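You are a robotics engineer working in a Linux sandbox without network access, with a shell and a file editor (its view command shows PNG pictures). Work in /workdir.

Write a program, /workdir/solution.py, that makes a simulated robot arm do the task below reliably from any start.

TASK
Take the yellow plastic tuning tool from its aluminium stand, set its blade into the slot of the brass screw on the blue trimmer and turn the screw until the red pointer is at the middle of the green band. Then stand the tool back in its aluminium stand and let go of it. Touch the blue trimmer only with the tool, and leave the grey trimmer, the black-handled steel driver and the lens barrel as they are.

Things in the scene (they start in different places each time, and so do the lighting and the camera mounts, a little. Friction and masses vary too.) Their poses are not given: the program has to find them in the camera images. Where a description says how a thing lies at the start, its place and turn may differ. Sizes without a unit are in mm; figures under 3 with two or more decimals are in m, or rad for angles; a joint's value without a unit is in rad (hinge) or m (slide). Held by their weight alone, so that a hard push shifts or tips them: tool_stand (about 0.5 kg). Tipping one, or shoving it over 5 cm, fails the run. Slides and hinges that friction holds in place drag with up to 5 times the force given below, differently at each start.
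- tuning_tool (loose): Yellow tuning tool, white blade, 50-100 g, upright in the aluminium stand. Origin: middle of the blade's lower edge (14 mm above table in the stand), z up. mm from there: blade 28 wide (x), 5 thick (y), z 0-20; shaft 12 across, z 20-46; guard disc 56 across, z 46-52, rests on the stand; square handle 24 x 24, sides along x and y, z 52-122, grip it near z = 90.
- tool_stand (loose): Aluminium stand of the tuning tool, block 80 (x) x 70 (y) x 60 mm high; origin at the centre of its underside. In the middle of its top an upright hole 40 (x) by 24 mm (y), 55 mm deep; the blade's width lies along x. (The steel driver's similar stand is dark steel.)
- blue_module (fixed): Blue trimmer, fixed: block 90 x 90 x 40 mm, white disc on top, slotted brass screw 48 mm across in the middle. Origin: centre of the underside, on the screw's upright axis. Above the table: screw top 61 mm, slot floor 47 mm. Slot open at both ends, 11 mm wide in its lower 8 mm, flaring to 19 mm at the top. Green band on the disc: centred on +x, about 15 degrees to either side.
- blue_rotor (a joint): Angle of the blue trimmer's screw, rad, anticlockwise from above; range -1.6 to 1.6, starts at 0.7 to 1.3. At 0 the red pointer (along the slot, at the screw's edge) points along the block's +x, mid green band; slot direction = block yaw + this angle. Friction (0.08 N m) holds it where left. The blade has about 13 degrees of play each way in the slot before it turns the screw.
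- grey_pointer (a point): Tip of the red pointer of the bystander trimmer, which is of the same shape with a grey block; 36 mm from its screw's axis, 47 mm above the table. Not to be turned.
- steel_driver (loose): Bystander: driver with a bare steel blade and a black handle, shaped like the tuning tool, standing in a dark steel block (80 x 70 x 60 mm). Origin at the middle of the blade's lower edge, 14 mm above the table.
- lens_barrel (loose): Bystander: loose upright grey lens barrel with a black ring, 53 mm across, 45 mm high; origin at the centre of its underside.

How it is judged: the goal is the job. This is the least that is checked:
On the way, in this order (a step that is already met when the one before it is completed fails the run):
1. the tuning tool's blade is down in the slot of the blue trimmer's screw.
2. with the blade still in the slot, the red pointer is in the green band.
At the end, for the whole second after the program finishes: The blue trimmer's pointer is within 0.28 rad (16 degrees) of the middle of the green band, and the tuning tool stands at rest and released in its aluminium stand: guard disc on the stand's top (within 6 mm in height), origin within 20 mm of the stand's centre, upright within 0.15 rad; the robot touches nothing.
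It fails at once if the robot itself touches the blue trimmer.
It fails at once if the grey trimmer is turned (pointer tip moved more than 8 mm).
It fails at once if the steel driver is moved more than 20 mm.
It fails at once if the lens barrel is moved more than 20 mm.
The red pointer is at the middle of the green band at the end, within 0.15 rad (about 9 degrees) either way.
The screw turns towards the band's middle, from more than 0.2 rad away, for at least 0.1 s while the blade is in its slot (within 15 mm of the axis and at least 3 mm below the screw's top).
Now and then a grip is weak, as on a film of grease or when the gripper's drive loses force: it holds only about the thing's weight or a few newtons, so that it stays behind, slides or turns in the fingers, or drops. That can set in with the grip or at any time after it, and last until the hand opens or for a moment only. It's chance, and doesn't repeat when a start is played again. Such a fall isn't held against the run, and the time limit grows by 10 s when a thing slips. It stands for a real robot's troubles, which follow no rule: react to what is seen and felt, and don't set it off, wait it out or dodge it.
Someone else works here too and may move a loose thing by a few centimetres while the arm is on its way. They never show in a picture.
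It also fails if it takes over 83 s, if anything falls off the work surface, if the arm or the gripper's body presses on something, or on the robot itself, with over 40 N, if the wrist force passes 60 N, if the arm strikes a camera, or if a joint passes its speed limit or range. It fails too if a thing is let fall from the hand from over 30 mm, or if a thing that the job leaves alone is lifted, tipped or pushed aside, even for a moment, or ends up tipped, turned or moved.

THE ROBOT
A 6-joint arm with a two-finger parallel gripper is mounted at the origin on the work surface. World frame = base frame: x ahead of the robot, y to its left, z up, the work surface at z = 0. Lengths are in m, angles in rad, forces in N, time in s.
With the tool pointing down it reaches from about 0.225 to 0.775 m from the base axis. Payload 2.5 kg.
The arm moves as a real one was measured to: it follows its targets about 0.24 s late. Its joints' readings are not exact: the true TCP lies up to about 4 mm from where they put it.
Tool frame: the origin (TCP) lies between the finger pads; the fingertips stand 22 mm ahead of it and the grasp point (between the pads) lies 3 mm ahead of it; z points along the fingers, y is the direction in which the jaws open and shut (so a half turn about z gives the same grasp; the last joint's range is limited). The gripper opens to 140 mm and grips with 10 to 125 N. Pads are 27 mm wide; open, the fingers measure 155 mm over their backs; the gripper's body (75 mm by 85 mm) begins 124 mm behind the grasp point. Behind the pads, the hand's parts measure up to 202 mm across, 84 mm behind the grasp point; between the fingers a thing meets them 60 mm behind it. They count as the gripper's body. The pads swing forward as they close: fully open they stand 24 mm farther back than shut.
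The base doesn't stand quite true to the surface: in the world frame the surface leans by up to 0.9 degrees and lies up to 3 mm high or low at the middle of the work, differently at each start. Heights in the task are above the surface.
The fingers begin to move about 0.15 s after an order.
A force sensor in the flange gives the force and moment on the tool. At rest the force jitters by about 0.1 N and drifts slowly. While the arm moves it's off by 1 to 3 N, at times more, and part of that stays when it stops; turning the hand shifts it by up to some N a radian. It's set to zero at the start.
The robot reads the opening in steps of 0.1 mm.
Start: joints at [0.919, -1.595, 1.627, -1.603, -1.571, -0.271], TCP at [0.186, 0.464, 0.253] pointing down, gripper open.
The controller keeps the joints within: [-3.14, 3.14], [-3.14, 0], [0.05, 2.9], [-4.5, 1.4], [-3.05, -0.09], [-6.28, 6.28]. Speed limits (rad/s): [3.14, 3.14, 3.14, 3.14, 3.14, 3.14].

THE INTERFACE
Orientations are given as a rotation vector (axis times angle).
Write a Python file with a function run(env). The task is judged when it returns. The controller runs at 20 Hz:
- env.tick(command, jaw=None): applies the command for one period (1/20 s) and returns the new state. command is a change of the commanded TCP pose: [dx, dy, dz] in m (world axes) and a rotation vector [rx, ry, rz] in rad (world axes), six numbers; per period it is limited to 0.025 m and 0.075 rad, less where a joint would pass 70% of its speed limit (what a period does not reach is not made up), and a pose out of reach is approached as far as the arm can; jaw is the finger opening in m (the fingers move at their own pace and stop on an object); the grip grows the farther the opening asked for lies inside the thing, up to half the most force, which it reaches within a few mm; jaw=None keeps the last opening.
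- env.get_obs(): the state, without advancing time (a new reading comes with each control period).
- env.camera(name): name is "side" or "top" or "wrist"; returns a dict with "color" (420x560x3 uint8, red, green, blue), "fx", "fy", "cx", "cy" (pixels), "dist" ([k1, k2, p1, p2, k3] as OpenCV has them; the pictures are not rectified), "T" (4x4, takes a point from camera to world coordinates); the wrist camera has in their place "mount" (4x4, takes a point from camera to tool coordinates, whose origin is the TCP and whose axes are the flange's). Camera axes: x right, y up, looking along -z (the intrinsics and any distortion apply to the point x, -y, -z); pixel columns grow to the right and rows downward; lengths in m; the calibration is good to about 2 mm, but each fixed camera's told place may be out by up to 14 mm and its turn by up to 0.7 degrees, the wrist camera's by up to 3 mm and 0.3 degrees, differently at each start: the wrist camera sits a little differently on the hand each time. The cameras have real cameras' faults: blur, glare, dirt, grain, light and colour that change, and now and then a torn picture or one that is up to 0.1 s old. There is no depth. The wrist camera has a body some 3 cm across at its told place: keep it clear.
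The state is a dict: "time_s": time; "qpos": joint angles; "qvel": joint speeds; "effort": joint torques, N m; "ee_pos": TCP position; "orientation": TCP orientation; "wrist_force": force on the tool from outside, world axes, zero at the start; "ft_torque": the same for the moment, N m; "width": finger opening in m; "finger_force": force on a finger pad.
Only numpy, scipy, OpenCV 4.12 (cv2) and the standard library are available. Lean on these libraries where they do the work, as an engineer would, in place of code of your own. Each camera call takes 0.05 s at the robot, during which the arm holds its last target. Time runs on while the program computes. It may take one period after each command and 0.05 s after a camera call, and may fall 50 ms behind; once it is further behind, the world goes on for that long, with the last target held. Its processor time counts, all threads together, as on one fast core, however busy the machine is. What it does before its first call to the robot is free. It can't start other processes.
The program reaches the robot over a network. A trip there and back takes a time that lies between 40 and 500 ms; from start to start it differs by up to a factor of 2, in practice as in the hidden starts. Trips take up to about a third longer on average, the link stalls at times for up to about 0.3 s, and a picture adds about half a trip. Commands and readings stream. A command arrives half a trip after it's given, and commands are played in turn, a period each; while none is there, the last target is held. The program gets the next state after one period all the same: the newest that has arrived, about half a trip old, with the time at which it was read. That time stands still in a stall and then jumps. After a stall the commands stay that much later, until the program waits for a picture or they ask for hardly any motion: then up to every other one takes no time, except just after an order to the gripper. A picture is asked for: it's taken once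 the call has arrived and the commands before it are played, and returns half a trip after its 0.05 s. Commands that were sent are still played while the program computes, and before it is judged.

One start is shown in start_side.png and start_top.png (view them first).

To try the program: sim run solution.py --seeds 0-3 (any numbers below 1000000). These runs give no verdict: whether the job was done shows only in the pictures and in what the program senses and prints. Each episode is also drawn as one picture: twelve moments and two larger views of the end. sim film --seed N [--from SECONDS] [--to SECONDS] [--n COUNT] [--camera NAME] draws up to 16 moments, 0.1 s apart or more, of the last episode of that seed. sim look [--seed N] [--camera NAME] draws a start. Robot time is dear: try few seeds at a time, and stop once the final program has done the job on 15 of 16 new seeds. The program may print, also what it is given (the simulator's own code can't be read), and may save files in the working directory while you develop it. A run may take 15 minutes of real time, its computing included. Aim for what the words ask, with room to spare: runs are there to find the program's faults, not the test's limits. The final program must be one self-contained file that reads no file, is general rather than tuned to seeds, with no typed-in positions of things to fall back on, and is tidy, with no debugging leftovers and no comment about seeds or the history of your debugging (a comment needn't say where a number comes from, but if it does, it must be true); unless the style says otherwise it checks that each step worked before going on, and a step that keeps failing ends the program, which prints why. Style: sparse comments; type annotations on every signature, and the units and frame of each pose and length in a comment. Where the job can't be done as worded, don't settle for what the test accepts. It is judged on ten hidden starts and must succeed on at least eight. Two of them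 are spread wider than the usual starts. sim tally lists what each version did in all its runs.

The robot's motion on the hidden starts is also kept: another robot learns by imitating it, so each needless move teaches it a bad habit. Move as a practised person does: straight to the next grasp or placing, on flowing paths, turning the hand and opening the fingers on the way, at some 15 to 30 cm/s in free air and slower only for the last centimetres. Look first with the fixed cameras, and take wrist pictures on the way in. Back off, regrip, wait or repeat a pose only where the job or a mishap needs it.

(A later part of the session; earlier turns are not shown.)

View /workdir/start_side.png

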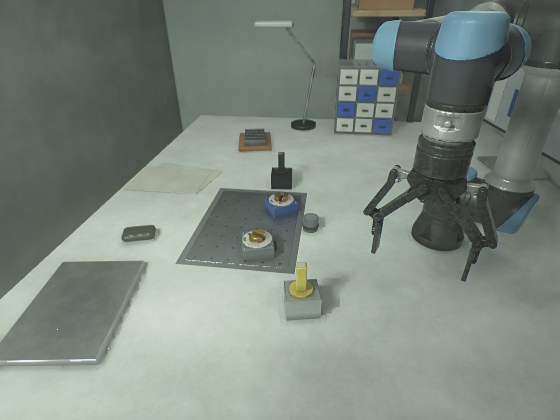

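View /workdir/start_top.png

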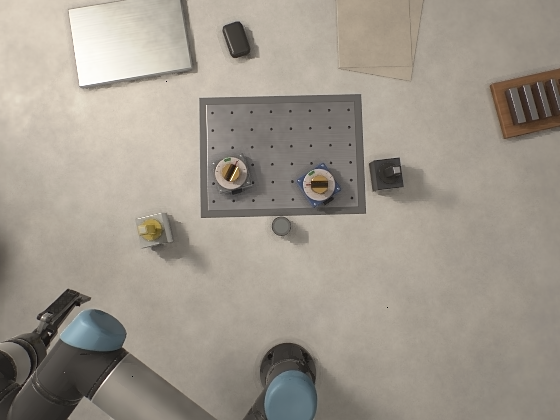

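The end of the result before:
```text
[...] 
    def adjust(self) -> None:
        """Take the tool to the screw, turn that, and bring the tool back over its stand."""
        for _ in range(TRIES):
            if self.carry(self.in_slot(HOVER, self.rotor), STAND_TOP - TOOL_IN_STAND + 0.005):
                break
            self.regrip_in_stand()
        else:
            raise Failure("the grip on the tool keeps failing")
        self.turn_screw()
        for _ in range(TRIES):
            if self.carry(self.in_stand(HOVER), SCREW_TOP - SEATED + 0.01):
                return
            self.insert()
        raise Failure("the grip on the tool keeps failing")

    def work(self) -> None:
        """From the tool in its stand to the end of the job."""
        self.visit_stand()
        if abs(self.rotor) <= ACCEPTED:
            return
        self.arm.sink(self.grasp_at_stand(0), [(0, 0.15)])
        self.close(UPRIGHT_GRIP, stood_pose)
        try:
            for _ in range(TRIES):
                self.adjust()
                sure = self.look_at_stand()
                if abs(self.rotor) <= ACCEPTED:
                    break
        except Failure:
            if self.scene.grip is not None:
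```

```bash
cd /workdir && sed -n 1280,1340p solution.py; awk 'length>120{print FILENAME": "FNR": "length}' solution.py; python3 -m pyflakes solution.py 2>&1 | head; sim tally
```

View /workdir/pics/film_19_33.png

```text
        for _ in range(TRIES):
            if self.carry(self.in_stand(HOVER), SCREW_TOP - SEATED + 0.01):
                return
            self.insert()
        raise Failure("the grip on the tool keeps failing")

    def work(self) -> None:
        """From the tool in its stand to the end of the job."""
        self.visit_stand()
        if abs(self.rotor) <= ACCEPTED:
            return
        self.arm.sink(self.grasp_at_stand(0), [(0, 0.15)])
        self.close(UPRIGHT_GRIP, stood_pose)
        try:
            for _ in range(TRIES):
                self.adjust()
                sure = self.look_at_stand()
                if abs(self.rotor) <= ACCEPTED:
                    break
        except Failure:
            if self.scene.grip is not None:
                self.carry(self.in_stand(HOVER), STAND_TOP)
                self.stand_tool(self.look_at_stand())
                self.rise()
            raise
        self.stand_tool(sure)
        self.visit_stand()
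        if abs(self.rotor) > ACCEPTED:
            raise Failure("the pointer doesn't come to the middle of the band")

    def run(self) -> None:
        self.survey()
        fallen = False
        for _ in range(2 * TRIES):
            try:
                if not fallen or self.rescue() or abs(self.rotor) > ACCEPTED:
                    self.work()
            except Dropped:
                print("The tool isn't in the fingers or where it was expected.")
                # Let go over the stand, it has most likely just stayed there.
                off = np.linalg.norm(self.arm.state["ee_pos"][:2] - self.scene.x[STAND_AT][:2])
                fallen = self.scene.grip is None or off > 0.04
                self.arm.brake()
                self.scene.grip = None
                self.scene.reset(STOOD, (0.004, 0.004, 0.1), 0)
            else:
                how = f"seen {self.rotor:+.2f} rad off" if self.rotor_seen else "turned by feel to"
                print(f"Done: pointer {how} the band's middle, tool back in its stand.")
                return
        raise Failure("the tool keeps getting lost")


def run(env: Any) -> None:
    try:
        Job(env).run()
    except Failure as failure:
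        print(f"Stopped: {failure}.")
solution.py: 604: 122
solution.py: 623: 124
versions 1-6: 7 runs
version 7, dev/run.py: 1 runs, on seeds 7; peak wrist force 7 N, highest fall 0 mm, largest shift of a thing to be left alone 0 mm
version 8, dev/run.py: 1 runs, on seeds 12; peak wrist force 46 N, highest fall 0 mm, largest shift of a thing to be left alone 0 mm
version 9, dev/run.py: 1 runs, on seeds 18; peak wrist force 8 N, highest fall 0 mm, largest shift of a thing to be left alone 0 mm
version 10, dev/run.py: 1 runs, on seeds 19; peak wrist force 6 N, highest fall 0 mm, largest shift of a thing to be left alone 0 mm
version 11, dev/run.py: 1 runs, on seeds 71; peak wrist force 6 N, highest fall 0 mm, largest shift of a thing to be left alone 0 mm
version 12, dev/run.py: 1 runs, on seeds 10; peak wrist force 63 N, highest fall 106 mm, largest shift of a thing to be left alone 0 mm
version 13, dev/run.py: 1 runs, on seeds 10; peak wrist force 11 N, highest fall 106 mm, largest shift of a thing to be left alone 2 mm
version 14, dev/run.py: 1 runs, on seeds 29; peak wrist force 16 N, highest fall 85 mm, largest shift of a thing to be left alone 0 mm
version 15, dev/run.py: 1 runs, on seeds 20; peak wrist force 6 N, highest fall 1 mm, largest shift of a thing to be left alone 0 mm
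version 16, dev/run.py: 1 runs, on seeds 22; peak wrist force 23 N, highest fall 1 mm, largest shift of a thing to be left alone 0 mm
version 17, dev/run.py: 1 runs, on seeds 31; peak wrist force 18 N, highest fall 0 mm, largest shift of a thing to be left alone 0 mm
version 18, dev/run.py: 1 runs, on seeds 33; peak wrist force 6 N, highest fall 43 mm, largest shift of a thing to be left alone 0 mm
The program as it stands hasn't run.
```

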